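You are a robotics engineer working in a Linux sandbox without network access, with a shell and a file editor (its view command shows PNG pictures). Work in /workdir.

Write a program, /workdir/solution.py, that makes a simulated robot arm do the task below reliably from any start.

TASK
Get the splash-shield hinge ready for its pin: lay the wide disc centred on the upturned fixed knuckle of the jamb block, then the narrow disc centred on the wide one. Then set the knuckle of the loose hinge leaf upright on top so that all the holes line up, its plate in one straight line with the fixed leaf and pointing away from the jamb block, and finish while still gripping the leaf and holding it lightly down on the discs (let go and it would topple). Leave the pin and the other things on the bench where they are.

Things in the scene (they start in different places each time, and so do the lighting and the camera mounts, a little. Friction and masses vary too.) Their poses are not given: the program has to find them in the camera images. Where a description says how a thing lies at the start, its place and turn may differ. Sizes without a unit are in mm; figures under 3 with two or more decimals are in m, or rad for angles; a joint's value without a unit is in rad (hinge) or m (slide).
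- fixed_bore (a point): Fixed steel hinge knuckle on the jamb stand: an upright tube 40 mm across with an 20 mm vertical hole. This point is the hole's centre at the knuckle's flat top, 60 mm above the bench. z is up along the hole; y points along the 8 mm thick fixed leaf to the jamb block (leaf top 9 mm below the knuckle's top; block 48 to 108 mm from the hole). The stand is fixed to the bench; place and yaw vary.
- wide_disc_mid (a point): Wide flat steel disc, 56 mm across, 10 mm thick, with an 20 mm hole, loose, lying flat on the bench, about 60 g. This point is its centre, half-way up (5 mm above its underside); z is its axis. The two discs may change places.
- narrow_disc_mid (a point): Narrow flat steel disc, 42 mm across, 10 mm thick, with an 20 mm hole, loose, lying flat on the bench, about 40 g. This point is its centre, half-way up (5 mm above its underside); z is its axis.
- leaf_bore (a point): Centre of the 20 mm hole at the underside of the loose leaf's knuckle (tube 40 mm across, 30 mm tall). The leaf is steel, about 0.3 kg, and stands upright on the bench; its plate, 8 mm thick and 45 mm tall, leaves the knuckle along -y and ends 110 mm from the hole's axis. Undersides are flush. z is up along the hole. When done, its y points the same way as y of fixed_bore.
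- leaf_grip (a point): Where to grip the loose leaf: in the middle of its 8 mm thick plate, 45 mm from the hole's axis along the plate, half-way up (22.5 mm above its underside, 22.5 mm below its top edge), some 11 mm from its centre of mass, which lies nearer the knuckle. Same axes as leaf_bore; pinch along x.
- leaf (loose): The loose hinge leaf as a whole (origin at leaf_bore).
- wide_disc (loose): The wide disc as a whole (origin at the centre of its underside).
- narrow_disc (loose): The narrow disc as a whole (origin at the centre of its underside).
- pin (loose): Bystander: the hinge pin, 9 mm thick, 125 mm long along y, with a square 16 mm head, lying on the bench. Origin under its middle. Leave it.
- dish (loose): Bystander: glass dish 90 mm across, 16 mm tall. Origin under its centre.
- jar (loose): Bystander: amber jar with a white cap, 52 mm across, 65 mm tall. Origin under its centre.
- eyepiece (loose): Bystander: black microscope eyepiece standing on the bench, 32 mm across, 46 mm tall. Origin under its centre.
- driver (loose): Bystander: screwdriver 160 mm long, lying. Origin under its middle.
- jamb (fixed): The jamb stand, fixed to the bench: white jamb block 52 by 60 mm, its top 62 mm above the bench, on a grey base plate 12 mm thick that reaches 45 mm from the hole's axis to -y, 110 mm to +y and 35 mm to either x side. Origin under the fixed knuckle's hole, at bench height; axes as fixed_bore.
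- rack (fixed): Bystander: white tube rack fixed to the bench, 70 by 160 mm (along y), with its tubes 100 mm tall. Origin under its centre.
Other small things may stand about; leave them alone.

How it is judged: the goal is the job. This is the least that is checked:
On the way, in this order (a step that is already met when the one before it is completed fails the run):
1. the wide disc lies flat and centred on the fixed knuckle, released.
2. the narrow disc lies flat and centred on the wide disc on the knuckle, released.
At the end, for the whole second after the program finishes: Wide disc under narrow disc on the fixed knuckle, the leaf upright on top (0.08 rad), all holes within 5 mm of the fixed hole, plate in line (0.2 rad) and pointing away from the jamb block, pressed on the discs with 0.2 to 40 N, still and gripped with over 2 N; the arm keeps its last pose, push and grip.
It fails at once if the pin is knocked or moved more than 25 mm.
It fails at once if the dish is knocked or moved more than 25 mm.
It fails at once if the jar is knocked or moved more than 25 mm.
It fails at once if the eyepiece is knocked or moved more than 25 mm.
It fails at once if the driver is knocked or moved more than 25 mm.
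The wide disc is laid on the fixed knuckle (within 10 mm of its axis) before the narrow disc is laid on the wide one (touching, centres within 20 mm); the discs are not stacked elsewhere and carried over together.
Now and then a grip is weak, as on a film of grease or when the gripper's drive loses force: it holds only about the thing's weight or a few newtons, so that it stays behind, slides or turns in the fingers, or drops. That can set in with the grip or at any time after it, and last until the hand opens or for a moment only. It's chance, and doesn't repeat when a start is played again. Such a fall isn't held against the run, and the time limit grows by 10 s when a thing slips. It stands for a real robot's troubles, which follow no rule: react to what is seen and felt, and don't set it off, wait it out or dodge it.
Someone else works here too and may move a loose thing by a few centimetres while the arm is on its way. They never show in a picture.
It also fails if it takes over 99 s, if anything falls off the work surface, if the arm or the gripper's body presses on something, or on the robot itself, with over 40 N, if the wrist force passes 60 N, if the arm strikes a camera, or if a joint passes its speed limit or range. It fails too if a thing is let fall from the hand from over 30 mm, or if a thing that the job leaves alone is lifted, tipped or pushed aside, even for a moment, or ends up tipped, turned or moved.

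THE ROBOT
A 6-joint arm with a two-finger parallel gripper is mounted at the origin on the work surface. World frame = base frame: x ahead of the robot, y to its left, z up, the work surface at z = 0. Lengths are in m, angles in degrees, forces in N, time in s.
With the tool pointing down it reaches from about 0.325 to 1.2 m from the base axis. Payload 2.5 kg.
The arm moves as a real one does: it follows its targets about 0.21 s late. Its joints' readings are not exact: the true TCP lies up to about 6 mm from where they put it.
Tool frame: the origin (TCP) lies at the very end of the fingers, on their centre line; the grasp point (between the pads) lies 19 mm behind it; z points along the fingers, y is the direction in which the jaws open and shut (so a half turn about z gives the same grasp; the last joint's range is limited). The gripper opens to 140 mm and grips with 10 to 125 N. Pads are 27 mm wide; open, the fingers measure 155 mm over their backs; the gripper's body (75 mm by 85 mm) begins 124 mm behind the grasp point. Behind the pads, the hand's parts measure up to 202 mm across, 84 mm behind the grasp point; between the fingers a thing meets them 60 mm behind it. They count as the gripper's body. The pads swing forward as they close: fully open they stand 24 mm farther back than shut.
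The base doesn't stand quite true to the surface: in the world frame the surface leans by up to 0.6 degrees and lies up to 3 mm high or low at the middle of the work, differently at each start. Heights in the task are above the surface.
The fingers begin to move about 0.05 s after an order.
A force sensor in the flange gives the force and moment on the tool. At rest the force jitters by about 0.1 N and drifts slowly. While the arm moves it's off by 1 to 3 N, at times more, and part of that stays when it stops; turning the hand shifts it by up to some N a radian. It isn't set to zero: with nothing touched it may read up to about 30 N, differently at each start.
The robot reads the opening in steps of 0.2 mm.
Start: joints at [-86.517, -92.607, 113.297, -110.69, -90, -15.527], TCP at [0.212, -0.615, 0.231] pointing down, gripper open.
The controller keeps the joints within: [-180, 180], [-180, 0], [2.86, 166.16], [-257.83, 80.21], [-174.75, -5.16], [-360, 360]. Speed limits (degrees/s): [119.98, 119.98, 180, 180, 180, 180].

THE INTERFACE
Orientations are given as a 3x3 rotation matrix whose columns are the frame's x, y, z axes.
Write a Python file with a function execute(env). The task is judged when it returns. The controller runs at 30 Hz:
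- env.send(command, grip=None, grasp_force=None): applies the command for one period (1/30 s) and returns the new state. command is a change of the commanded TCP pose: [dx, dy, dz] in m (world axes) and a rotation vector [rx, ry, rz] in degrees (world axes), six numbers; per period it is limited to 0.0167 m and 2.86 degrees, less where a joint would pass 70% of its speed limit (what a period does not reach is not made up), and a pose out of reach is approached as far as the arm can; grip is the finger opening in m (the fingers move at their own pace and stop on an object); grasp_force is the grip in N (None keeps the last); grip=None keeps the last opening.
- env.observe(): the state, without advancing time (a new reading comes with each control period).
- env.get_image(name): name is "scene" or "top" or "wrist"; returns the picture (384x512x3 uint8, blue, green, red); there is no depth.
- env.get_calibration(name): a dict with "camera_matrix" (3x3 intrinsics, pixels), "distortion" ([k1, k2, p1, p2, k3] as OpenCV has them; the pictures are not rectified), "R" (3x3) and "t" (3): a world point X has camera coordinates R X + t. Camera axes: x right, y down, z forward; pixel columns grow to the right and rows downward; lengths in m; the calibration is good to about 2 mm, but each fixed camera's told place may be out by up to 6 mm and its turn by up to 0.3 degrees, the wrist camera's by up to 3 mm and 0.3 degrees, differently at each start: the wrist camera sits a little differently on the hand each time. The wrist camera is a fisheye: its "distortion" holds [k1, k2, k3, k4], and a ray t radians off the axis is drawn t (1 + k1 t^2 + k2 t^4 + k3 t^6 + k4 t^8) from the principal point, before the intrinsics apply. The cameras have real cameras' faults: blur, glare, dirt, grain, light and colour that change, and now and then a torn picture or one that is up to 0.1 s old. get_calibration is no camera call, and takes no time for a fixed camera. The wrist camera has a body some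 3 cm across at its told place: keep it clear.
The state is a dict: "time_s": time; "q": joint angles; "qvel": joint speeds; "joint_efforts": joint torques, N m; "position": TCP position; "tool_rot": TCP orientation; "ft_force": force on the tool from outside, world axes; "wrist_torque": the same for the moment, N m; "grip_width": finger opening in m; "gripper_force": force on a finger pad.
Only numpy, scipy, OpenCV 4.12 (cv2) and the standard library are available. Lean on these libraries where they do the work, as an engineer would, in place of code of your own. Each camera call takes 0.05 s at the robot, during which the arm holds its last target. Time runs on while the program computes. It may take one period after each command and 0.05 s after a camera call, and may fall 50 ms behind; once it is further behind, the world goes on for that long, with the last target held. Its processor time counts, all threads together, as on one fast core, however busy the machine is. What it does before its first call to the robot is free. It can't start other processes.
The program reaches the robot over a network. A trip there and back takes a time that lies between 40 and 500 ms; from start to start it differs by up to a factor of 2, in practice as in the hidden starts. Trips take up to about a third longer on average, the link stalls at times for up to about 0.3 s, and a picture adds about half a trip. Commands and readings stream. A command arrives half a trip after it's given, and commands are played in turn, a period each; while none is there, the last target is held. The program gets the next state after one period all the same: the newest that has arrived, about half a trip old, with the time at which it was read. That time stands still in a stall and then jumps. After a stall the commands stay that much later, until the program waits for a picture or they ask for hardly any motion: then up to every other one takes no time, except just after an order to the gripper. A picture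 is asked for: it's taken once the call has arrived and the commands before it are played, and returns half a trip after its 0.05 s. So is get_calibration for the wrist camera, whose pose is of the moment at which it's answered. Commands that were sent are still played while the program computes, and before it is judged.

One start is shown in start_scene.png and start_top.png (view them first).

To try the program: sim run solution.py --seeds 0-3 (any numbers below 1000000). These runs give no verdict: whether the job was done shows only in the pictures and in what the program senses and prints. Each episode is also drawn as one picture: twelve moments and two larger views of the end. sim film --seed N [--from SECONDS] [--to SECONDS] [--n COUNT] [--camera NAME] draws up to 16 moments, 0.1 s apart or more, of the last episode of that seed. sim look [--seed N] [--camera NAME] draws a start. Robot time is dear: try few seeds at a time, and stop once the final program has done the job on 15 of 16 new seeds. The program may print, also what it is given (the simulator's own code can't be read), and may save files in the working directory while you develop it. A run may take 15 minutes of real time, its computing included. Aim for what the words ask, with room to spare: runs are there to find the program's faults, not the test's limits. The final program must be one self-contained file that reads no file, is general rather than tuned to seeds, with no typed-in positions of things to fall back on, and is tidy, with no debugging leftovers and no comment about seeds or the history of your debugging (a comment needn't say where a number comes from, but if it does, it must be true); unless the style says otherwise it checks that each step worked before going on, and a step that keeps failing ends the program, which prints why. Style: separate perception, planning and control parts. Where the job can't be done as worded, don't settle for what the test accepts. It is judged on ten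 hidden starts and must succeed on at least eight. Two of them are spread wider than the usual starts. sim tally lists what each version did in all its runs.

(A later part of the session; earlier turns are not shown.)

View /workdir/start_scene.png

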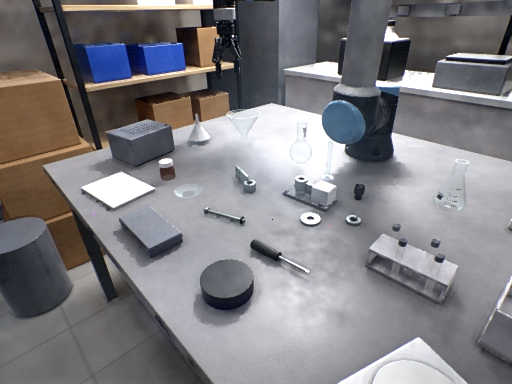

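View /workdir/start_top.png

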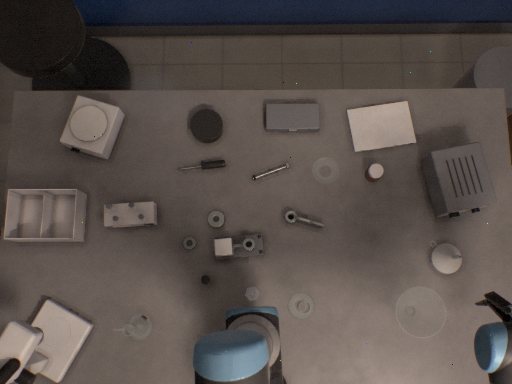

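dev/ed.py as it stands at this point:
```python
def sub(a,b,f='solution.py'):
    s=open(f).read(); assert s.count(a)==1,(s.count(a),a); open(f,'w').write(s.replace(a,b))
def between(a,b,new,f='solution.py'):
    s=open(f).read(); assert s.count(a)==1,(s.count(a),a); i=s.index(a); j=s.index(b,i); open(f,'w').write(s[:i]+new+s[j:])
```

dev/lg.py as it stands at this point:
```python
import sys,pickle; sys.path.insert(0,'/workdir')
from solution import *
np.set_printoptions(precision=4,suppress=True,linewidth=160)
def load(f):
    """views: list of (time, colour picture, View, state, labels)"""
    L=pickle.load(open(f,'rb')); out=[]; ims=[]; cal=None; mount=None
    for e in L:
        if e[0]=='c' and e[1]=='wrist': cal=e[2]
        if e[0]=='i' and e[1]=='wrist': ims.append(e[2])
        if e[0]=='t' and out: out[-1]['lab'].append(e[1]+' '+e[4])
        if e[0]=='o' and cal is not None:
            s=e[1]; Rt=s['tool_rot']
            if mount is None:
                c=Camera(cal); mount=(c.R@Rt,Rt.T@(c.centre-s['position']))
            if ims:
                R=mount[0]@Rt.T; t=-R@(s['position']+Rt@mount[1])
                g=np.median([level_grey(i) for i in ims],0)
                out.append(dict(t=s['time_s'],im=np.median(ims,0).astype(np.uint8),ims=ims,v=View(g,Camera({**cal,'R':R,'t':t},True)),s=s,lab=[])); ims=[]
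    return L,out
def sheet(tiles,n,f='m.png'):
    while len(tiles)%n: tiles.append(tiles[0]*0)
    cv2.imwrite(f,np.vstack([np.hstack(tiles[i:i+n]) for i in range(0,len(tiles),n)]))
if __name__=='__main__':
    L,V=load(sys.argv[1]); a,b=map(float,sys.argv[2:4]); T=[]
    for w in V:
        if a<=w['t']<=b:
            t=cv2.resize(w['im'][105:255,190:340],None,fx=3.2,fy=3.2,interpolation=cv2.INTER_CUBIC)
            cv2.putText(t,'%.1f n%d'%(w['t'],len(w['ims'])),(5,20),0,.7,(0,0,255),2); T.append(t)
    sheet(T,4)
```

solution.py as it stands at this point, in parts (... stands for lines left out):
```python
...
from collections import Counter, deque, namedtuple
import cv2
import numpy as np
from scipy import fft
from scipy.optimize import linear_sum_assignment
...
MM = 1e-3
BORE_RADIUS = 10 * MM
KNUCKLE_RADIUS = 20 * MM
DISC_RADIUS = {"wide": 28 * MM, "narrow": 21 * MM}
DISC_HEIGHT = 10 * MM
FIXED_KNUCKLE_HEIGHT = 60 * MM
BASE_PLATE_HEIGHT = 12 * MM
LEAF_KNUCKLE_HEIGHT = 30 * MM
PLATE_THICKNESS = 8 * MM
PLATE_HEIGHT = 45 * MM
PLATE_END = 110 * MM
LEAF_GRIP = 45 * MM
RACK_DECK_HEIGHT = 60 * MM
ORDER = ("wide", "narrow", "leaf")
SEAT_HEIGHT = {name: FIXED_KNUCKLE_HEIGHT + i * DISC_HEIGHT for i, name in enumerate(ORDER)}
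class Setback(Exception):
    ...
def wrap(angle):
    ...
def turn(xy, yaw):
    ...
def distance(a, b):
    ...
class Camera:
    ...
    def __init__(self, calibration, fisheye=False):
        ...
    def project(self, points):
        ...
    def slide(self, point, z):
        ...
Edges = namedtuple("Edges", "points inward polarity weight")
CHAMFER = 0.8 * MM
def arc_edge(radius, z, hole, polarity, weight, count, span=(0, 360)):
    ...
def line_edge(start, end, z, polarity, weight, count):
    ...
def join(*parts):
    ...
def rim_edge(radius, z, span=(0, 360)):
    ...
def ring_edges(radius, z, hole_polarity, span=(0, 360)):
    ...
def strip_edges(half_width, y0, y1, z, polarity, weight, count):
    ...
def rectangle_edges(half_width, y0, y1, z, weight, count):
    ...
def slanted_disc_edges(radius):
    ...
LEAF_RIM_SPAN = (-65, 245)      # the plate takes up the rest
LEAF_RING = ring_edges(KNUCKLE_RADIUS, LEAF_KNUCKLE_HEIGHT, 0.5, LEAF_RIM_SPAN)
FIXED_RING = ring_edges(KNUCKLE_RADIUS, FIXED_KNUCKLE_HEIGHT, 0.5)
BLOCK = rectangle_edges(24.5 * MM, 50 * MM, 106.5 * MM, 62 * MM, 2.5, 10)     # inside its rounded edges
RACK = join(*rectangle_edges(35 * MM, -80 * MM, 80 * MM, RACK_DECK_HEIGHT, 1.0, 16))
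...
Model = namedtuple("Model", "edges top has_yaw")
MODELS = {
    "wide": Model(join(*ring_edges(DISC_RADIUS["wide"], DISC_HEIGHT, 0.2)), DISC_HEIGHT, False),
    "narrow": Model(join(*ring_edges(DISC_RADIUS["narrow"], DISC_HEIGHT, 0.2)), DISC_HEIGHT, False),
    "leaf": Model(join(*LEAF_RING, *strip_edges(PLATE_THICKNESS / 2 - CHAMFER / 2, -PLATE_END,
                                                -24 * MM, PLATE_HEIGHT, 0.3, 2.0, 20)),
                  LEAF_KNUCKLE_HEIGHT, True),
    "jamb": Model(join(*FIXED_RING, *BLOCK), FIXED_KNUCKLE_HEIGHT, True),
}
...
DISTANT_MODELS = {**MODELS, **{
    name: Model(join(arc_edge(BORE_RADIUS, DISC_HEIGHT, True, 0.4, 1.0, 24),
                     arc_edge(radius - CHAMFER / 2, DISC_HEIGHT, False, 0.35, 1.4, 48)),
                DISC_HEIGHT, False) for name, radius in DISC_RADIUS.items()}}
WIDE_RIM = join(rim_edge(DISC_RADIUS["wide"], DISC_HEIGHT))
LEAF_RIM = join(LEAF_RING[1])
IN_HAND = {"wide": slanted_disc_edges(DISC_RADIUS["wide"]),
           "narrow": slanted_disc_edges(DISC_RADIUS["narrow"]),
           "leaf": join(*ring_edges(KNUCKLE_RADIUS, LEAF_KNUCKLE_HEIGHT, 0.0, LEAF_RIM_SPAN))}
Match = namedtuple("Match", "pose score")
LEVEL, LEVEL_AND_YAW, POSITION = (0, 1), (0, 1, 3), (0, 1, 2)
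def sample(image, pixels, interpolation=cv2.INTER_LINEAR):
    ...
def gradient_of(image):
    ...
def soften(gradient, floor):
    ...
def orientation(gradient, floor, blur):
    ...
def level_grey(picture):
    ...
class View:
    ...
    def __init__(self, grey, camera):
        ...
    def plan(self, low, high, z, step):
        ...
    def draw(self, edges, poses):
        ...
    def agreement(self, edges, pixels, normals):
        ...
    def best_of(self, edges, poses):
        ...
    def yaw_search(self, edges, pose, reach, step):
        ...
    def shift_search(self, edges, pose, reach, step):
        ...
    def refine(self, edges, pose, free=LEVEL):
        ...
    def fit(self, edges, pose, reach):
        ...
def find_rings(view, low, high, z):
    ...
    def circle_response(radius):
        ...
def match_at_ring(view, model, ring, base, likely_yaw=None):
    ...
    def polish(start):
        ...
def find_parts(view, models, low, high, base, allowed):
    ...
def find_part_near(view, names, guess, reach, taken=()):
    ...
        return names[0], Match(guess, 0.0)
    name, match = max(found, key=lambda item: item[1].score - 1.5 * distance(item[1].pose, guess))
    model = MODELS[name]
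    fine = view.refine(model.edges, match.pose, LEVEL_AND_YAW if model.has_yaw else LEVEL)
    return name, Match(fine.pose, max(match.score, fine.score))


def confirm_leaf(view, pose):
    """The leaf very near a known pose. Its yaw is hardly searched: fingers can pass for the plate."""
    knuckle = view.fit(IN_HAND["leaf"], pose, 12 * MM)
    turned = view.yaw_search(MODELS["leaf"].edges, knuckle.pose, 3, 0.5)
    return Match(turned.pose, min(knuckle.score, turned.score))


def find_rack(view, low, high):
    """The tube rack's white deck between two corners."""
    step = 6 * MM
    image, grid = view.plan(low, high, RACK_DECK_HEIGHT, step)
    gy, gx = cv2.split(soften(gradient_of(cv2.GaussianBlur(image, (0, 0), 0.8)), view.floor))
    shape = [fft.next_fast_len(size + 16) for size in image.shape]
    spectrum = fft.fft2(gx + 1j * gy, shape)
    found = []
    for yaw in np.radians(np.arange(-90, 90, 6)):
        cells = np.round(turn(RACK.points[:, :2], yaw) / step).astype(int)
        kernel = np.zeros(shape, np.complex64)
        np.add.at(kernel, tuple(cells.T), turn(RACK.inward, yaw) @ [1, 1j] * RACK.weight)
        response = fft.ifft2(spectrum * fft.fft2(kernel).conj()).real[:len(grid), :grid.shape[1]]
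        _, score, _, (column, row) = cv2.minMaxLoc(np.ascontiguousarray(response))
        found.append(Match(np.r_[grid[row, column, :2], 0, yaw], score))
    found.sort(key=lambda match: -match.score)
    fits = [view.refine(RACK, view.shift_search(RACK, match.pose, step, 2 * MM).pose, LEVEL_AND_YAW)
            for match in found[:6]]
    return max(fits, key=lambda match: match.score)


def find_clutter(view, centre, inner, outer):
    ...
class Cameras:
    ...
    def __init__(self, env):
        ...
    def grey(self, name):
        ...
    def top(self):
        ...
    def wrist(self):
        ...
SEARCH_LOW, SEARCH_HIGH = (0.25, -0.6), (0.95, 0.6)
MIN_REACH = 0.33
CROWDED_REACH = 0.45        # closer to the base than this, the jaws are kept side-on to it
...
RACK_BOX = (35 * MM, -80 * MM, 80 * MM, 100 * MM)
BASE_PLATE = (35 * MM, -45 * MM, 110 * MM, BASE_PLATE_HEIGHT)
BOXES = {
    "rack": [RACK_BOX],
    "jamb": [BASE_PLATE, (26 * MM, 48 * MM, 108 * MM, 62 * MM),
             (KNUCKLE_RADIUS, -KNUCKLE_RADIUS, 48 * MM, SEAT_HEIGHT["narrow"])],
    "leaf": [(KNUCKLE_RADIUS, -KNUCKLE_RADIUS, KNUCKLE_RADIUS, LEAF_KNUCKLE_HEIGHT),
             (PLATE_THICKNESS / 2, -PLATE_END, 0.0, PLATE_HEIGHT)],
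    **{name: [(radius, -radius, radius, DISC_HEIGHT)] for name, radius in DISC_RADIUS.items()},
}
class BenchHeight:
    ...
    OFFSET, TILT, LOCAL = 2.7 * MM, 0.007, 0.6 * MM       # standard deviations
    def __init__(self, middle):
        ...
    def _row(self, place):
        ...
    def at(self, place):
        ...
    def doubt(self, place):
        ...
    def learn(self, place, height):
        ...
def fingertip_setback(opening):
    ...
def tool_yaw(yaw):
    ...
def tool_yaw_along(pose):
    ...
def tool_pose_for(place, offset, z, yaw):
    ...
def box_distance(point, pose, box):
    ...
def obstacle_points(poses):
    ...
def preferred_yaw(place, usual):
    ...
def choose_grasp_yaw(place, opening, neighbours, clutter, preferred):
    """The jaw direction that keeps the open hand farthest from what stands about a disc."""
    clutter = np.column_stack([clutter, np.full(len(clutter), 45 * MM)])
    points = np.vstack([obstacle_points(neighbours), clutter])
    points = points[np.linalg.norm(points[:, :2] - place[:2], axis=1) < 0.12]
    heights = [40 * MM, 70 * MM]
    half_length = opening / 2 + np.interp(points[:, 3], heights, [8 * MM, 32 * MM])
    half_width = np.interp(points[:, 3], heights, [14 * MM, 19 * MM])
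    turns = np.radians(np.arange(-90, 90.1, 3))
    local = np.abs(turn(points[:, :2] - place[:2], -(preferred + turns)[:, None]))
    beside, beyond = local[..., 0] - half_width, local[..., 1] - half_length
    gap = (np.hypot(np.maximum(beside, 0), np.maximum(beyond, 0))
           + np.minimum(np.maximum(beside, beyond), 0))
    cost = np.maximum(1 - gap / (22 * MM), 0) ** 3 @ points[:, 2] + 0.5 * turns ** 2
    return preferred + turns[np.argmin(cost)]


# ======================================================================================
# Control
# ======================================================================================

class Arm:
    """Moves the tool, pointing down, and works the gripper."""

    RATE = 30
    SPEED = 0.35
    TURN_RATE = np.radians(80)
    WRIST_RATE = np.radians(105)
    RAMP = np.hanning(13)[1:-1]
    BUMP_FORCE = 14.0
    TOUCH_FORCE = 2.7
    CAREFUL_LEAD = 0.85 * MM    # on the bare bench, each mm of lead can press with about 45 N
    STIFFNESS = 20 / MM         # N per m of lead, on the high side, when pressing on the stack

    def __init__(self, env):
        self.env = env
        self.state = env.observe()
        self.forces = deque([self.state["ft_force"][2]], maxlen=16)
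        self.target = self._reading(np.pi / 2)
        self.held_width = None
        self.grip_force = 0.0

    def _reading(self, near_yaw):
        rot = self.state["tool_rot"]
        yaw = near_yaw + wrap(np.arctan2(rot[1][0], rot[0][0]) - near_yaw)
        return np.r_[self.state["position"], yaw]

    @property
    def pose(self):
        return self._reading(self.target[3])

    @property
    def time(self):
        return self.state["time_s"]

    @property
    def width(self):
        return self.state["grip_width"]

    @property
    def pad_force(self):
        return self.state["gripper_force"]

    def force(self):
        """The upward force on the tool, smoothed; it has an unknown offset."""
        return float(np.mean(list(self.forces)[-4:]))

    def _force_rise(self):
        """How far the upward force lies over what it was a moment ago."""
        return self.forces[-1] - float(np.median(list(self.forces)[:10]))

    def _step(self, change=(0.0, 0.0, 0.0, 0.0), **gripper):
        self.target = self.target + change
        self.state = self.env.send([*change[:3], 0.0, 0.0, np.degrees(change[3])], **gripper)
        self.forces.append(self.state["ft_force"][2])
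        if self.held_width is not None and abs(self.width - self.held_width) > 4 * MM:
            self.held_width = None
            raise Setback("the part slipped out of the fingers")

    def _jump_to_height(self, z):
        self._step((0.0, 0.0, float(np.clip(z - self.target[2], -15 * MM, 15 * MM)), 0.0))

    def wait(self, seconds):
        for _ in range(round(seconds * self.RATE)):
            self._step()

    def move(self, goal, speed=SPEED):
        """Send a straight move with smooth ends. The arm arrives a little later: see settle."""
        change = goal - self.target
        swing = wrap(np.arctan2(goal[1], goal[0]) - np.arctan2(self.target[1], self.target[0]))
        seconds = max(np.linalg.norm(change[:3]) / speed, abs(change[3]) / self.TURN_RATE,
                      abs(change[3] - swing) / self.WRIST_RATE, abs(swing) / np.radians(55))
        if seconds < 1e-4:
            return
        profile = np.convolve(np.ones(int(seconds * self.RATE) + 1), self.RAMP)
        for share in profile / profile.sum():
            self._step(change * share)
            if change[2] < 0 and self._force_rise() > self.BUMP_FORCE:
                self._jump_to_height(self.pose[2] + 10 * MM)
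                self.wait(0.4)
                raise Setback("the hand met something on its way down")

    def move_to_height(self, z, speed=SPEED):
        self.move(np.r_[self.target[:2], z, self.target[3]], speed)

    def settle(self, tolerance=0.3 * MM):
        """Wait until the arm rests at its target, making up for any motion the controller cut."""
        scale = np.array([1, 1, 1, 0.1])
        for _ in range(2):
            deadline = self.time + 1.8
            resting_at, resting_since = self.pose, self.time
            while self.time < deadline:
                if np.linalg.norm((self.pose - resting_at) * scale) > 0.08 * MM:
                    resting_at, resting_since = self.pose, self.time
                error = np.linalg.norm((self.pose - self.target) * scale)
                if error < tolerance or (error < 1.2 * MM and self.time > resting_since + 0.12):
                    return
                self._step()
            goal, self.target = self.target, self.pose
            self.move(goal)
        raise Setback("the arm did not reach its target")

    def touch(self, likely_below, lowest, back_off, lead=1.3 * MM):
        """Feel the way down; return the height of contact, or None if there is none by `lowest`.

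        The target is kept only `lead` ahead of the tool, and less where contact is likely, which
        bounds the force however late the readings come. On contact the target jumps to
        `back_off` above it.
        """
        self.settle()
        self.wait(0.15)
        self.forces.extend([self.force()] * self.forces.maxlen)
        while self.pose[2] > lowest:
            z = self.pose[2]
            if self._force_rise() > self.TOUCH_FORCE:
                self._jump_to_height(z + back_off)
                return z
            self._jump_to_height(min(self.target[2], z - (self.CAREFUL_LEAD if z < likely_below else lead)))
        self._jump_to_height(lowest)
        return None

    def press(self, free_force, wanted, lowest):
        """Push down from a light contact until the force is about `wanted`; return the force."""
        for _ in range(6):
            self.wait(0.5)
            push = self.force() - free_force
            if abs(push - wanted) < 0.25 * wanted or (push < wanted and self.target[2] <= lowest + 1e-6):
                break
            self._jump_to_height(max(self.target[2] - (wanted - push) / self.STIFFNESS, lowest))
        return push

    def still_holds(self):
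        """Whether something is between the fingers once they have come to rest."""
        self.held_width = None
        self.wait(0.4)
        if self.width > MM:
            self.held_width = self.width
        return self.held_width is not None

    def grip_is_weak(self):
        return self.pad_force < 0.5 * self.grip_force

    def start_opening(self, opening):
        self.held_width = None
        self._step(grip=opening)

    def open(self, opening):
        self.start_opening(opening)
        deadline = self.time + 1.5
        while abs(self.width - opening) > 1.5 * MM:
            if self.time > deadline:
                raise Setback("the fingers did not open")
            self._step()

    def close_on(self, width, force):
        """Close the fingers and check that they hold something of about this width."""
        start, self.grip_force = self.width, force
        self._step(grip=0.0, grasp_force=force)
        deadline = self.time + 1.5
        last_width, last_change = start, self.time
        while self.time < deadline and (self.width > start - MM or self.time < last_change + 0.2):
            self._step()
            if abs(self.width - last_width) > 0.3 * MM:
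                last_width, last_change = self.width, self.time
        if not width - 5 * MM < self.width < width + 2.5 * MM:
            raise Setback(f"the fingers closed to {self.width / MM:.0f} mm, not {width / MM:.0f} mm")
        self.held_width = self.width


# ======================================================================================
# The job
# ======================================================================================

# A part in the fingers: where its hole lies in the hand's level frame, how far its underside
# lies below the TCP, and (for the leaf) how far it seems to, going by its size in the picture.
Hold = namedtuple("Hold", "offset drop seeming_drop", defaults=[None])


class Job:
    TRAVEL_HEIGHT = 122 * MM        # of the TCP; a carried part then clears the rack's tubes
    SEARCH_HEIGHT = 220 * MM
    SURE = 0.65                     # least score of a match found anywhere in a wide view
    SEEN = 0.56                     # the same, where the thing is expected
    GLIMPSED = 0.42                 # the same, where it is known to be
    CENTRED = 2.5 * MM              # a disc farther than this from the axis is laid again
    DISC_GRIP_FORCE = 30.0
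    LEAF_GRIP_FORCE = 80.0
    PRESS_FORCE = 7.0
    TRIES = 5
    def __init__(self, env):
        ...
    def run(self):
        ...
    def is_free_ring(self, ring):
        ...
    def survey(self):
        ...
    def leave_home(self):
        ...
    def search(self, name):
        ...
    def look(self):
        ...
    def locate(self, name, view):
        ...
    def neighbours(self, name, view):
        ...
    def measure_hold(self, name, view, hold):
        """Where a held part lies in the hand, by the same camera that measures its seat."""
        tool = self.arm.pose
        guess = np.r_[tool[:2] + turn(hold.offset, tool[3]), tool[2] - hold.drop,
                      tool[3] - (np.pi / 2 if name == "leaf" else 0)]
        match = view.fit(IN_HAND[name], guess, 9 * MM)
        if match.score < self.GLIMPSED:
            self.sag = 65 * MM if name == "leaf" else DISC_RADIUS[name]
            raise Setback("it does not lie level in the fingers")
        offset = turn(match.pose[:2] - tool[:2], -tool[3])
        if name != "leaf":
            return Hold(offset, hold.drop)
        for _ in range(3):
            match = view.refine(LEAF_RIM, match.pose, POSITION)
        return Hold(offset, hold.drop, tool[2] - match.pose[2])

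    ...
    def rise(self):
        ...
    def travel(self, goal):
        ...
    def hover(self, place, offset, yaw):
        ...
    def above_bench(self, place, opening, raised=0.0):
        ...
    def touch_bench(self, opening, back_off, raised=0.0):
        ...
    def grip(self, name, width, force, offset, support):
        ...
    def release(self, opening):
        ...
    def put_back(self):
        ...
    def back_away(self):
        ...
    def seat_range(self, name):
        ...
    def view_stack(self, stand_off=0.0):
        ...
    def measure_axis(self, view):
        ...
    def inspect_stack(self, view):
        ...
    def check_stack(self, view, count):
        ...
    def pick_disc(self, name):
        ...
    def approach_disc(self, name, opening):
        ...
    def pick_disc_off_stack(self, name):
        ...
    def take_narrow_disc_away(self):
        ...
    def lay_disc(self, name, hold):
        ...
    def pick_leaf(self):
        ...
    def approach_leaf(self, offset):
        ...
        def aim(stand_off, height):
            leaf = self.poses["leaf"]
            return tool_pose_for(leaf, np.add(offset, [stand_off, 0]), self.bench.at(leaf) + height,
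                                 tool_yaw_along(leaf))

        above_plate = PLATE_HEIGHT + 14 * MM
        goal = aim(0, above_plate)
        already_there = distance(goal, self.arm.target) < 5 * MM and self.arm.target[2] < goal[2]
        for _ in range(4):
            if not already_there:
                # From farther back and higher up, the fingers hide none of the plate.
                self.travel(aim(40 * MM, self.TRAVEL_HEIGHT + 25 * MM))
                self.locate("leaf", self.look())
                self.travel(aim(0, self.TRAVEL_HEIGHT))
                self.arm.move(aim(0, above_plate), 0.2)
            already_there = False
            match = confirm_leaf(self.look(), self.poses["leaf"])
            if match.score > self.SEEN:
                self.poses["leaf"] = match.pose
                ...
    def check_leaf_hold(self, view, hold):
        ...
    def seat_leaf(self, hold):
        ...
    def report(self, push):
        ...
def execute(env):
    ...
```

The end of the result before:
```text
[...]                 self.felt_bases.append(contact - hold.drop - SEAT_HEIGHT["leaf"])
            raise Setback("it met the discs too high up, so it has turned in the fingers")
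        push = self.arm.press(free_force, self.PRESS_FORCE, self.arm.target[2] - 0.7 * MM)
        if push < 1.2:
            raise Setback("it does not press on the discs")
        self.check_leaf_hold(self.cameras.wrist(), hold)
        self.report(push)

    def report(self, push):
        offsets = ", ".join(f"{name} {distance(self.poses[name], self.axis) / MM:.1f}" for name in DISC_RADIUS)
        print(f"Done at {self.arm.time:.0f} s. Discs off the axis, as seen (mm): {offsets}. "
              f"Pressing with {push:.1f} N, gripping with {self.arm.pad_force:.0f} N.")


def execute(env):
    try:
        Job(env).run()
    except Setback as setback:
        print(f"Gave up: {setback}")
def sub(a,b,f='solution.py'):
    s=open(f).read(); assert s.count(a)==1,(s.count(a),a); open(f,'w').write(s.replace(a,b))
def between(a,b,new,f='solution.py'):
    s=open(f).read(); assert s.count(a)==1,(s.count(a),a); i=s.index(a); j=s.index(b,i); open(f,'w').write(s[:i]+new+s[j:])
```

```bash
cd /workdir && cat dev/t11.py; echo ------; cat dev/t12.py; echo -----; cat dev/wrap.py; ls dev/d | head -60
```

```text
from lg import *
import glob,re,time
def margin(v,E,pose):
    ys=np.radians(np.arange(0,360,1.)); sc=v.agreement(E,*v.draw(E,pose+np.outer(ys,[0,0,0,1])))
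    return sc[np.abs(wrap(ys))>.15].max()
for f in sorted(glob.glob('dev/d/run_*.pk'))[2:]:
    L,V=load(f); o=[]
    top=[e for e in L if e[0]=='t' and e[1]=='find_parts'][0][4]
    def tp(n):
        x=list(map(float,re.search(n+r':M\(\[(\S+) (\S+) (\S+) (\S+)d',top).groups())); return np.r_[np.array(x[:3])*MM,np.radians(x[3])]
    leaf=None;n=0
    for w in V:
        for l in w['lab']:
            m=re.match(r'find_part_near \((jamb|leaf) M\(\[(\S+) (\S+) (\S+) (\S+)d',l)
            if not m: continue
            k=m[1]; v=w['v']; g=tp(k); g[2]=float(m[4])*MM
            if k=='jamb':
                t=time.process_time(); _,r=find_part_near(v,[k],g,.035); t=time.process_time()-t
                o.append('J dy%.1f %.2f blk %.2f alt %.2f t%.1f'%(np.degrees(wrap(r.pose[3]-g[3])),r.score,v.best_of(join(*BLOCK),[r.pose]).score,margin(v,MODELS[k].edges,r.pose),t))
            elif leaf is None:
                _,r=find_part_near(v,[k],g,.075); leaf=r.pose
                o.append('L dy%.1f %.2f alt %.2f'%(np.degrees(wrap(r.pose[3]-g[3])),r.score,margin(v,MODELS[k].edges,r.pose)))
            elif n==0:
                n=1; r=confirm_leaf(v,leaf); o.append('C dy%.1f d%.1f %.2f off20: %.2f'%(np.degrees(wrap(r.pose[3]-leaf[3])),distance(r.pose,leaf)/MM,r.score,max(confirm_leaf(v,leaf+np.r_[turn([.02,0],a),0,0]).score for a in np.arange(0,6.2,.8))))
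    print(f[-10:],' | '.join(o))
cam=Camera(pickle.load(open('dev/d/probe_7104.pk','rb'))[0][2]); R=[]
for s in range(48):
    v=View(level_grey(cv2.imread(f'dev/top/{s}.png')),cam); rk=find_rack(v,SEARCH_LOW,SEARCH_HIGH)
    r=find_parts(v,DISTANT_MODELS,SEARCH_LOW,SEARCH_HIGH,0,lambda g:np.hypot(*g[:2])>.33 and box_distance(g,rk.pose,RACK_BOX)>.008)
    R.append([(r[k].score,r[k].score-margin(v,MODELS[k].edges,r[k].pose),abs(np.degrees(wrap(r[k].pose[3])))) for k in ('jamb','leaf')])
print(np.min(R,0),np.max(R,0))
------
from lg import *
import glob,re,collections,copy
def variant(w,k,fl):
    v=copy.copy(w['v']); im=np.mean([i*(128/i.mean()) for i in w['ims']],0).astype(np.float32)
    def tens(g,floor):
        gx,gy=cv2.split(g/floor); return np.dstack([gx*gx-gy*gy,2*gx*gy,gx*gx+gy*gy])
    T=tens(v.gradient,v.floor*fl)
    if k:
        g=gradient_of(cv2.GaussianBlur(im[...,2]-im[...,1],(0,0),.9)); gr=np.median(np.linalg.norm(g[90:250:2,130:380:2],axis=-1))
        T=T+tens(g,(2*gr+.2)*k)
    T=cv2.GaussianBlur(T.astype(np.float32),(0,0),.7)
    v.field=np.dstack([soften(v.gradient,v.floor*fl),T[...,:2]/(T[...,2:]+1)]).astype(np.float32); return v
R=collections.defaultdict(list)
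for f in sorted(glob.glob('dev/d/run_*.pk'))[2:]:
    L,V=load(f)
    for w in V:
        s=w['s']; p=s['position']; yaw=np.arctan2(s['tool_rot'][1,0],s['tool_rot'][0,0]); J=[]
        for l in w['lab']:
            m=re.match(r'find_part_near \((\w+) M\(\[(\S+) (\S+) (\S+) (\S+)d',l) or re.match(r'confirm_(leaf) M\(\[(\S+) (\S+) (\S+) (\S+)d',l)
            if m and m[1]!='jamb' and f[-10:-3] not in('2183970',):
                g=np.r_[np.array(m.groups()[1:4],float)*MM,np.radians(float(m[5]))]; low=p[2]<.1
                J.append((m[1]+('_low' if low else '_hover'),IN_HAND['leaf'] if m[1]=='leaf' and low else MODELS[m[1]].edges,g))
        wd=s['grip_width']
        if s['gripper_force']>3:
            n='leaf' if wd<.012 else 'narrow' if wd<.046 else 'wide'
            J.append((n+'_hand',IN_HAND[n],np.r_[p[:2]+turn([.045*(n=='leaf'),0],yaw),p[2]-.004*(n=='leaf'),yaw-np.pi/2*(n=='leaf')]))
        if not J: continue
        vs=[variant(w,0,1),variant(w,1,1),variant(w,0,.6),variant(w,1.5,.7)]
        for n,E,g in J:
            row=[]
            for v in vs:
                m=v.shift_search(E,g,.004,.001)
                t=np.arange(-.03,.031,.0015); S=np.stack(np.meshgrid(t,t),-1).reshape(-1,2); S=S[np.linalg.norm(S,axis=1)>.006]
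                px,nr=v.draw(E,m.pose+np.vstack([np.zeros(4),MM*np.eye(4)[:2]]))
                row+=[m.score,v.agreement(E,px[0]+np.tensordot(S,(px[1:]-px[0])/MM,1),nr[0]).max()]
            R[n].append(row)
for n,r in R.items():
    r=np.array(r); print(n,len(r),' | '.join('min %s false %.2f gap %.2f'%(np.sort(r[:,i])[[0,2]].round(2),r[:,i+1].max(),np.sort(r[:,i]-r[:,i+1])[1]) for i in (0,2,4,6)))
-----

# ---- development recorder ----
import pickle as _pk, time as _time
class _Rec:
    def __init__(s,env): s.e=env; s.log=[]; s.t=0
    def send(s,c,grip=None,grasp_force=None):
        st=s.e.send(c,grip=grip,grasp_force=grasp_force); s.t=st['time_s']; s.log.append(('s',list(c),grip,grasp_force,st)); return st
    def observe(s):
        st=s.e.observe(); s.t=st['time_s']; s.log.append(('o',st)); return st
    def get_image(s,n):
        im=s.e.get_image(n); s.log.append(('i',n,im,s.t)); return im
    def get_calibration(s,n):
        c=s.e.get_calibration(n); s.log.append(('c',n,c)); return c
_execute=execute
_R=None
def execute(env):
    global _R
    r=_R=_Rec(env)
    np.set_printoptions(precision=4,suppress=True,linewidth=160)
    try: _execute(r)
    finally:
        name='dev/d/run_%d.pk'%int(_time.time()*10%1e7)
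        print('log',name)
        _pk.dump(r.log,open(name,'wb'))
def _trace(cls,n):
    f=getattr(cls,n) if cls else globals()[n]
    def g(*a,**k):
        t0=_R.t; c=_time.process_time()
        r=f(*a,**k)
        def fm(x):
            if isinstance(x,Match): return 'M(%s %.2f)'%(fm(x.pose),x.score)
            if isinstance(x,np.ndarray): return str(np.round(x*1e3,1)) if x.size!=4 else '[%.1f %.1f %.1f %.1fd]'%(*(x[:3]*1e3),np.degrees(x[3]))
            if isinstance(x,float): return '%.4f'%x
            if isinstance(x,tuple): return '('+' '.join(map(fm,x))+')'
            if isinstance(x,dict): return ' '.join(k+':'+fm(v) for k,v in x.items())
            return str(x)
        print('%.1f-%.1f %s %s -> %s'%(t0,_R.t,n,' '.join(fm(x) for x in a[1:] if isinstance(x,(str,float))),fm(r)))
        _R.log.append(('t',n,t0,_R.t,fm(r)))
        return r
    if cls: setattr(cls,n,g)
    else: globals()[n]=g
if 'Job' in globals():
    for n in ('find_parts','find_part_near','choose_grasp_yaw','confirm_leaf'): _trace(None,n)
    for n in ('touch','press'): _trace(Arm,n)
    for n in ('measure_hold','inspect_stack','touch_bench'): _trace(Job,n)
    _fit=View.fit
    def _f(s,e,p,r):
        m=_fit(s,e,p,r)
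        if r>0.01 or r<0.0025: print('     fit',np.round(m.pose[:3]*1e3,1),round(m.score,2))
        return m
    View.fit=_f
    _ref=View.refine
    def _g(s,e,*a):
        m=_ref(s,e,*a)
        if e is WIDE_RIM: print('     rim',np.round(m.pose[:3]*1e3,1),round(m.score,2))
        return m
    View.refine=_g
    _cy=choose_grasp_yaw
    def choose_grasp_yaw(*a):
        r=_cy(*a); _R.log.append(('y',a,r)); return r
    _run=Job.run
    def _r(s):
        _run(s); t=s.arm.time; f=[]
        for i in range(4): f.append(round(s.arm.force(),1)); s.arm.wait(0.33)
        print('END %.1f'%t,f,s.arm.state['gripper_force'],s.arm.width)
        for c in ('scene','top','wrist'): _R.get_image(c)
        _R.get_calibration('scene')
    Job.run=_r
probe_7104.pk
run_2164219.pk
run_2171515.pk
run_2174624.pk
run_2174684.pk
run_2175549.pk
run_2178477.pk
run_2178490.pk
run_2178516.pk
run_2178568.pk
run_2181046.pk
run_2181094.pk
run_2181117.pk
run_2181637.pk
run_2183682.pk
run_2183970.pk
run_2184090.pk
run_2194441.pk
run_2194516.pk
run_2200273.pk
```

```bash
cd /workdir && cp solution.py dev/v_before_faint.py && cat > dev/e20.py <<'EOF'
from ed import *
between('def confirm_leaf(view, pose):','def find_rack(','''def confirm_leaf(view, pose):
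    """The leaf very near a known pose, or None if its knuckle fits clearly better farther off.

    Its yaw is hardly searched: fingers can pass for the plate.
    """
    edges, ticks = IN_HAND["leaf"], (-24 * MM, 0, 24 * MM)
    knuckle = view.fit(edges, pose, 12 * MM)
    rival = max(view.shift_search(edges, pose + [x, y, 0, 0], 12 * MM, 1.2 * MM).score
                for x in ticks for y in ticks)
    if rival > knuckle.score + 0.05:
        return None
    turned = view.yaw_search(MODELS["leaf"].edges, knuckle.pose, 3, 0.5)
    return Match(turned.pose, min(knuckle.score, turned.score))


''')
sub('''    GLIMPSED = 0.42                 # the same, where it is known to be
''','''    GLIMPSED = 0.42                 # the same, where it is known to be
    FAINT = 0.33                    # the same, for the leaf in the hand's shadow
''')
sub('''        if match.score < self.GLIMPSED:
            self.sag''','''        if match.score < (self.FAINT if name == "leaf" else self.GLIMPSED):
            self.sag''')
sub('''            if match.score > self.SEEN:
                self.poses["leaf"] = match.pose''','''            if match and match.score > self.FAINT:
                self.poses["leaf"] = match.pose''')
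EOF
python3 dev/e20.py && cat > dev/t13.py <<'EOF'
from lg import *
import glob,re,time
for f in sorted(glob.glob('dev/d/run_*.pk'))[2:]:
    L,V=load(f); o=[]; leaf=None; n=0
    for w in V:
        for l in w['lab']:
            m=re.match(r'find_part_near \(leaf M\(\[(\S+) (\S+) (\S+) (\S+)d',l) or re.match(r'confirm_leaf M\(\[(\S+) (\S+) (\S+) (\S+)d',l)
            if not m: continue
            g=np.r_[np.array(m.groups()[:3],float)*MM,np.radians(float(m[4]))]
            if w['s']['position'][2]>.1: leaf=g; continue
            if leaf is None or n>1: continue
            n+=1; v=w['v']; t=time.process_time(); r=confirm_leaf(v,leaf); t=time.process_time()-t
            acc=0;tot=0
            for d in (.02,.03,.045):
                for a in np.arange(0,6.2,.5):
                    p=leaf+np.r_[turn([d,0],a),0,0]; q=confirm_leaf(v,p); tot+=1
                    if q and q.score>.33 and abs(turn(q.pose[:2]-p[:2],-p[3])[0])<.004 and distance(q.pose,leaf)>.005: acc+=1
            o.append(('None' if r is None else 'd%.1f %.2f'%(distance(r.pose,leaf)/MM,r.score))+' t%.2f false %d/%d'%(t,acc,tot))
    print(f[-10:],' | '.join(o))
EOF
python3 dev/t13.py
```

```text
2174624.pk d0.2 0.85 t0.02 false 0/39
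2174684.pk d0.4 0.76 t0.02 false 0/39
2175549.pk d0.3 0.85 t0.03 false 0/39 | d0.4 0.86 t0.02 false 0/39
2178477.pk d0.0 0.82 t0.02 false 0/39
2178490.pk d0.5 0.79 t0.03 false 0/39
2178516.pk d0.6 0.70 t0.02 false 0/39
2178568.pk d0.1 0.85 t0.02 false 0/39
2181046.pk d0.2 0.84 t0.02 false 0/39
2181094.pk d0.4 0.79 t0.02 false 0/39
2181117.pk d0.6 0.85 t0.02 false 0/39
2181637.pk d0.4 0.78 t0.03 false 0/39 | d11.0 0.73 t0.02 false 1/39
2183682.pk d0.2 0.72 t0.05 false 0/39
2183970.pk d0.2 0.79 t0.02 false 0/39
2184090.pk d0.2 0.82 t0.02 false 0/39
2194441.pk d0.5 0.72 t0.02 false 0/39
2194516.pk d0.2 0.71 t0.02 false 0/39 | d1.1 0.59 t0.03 false 0/39
2200273.pk d0.6 0.53 t0.03 false 0/39 | d0.5 0.53 t0.02 false 0/39
```

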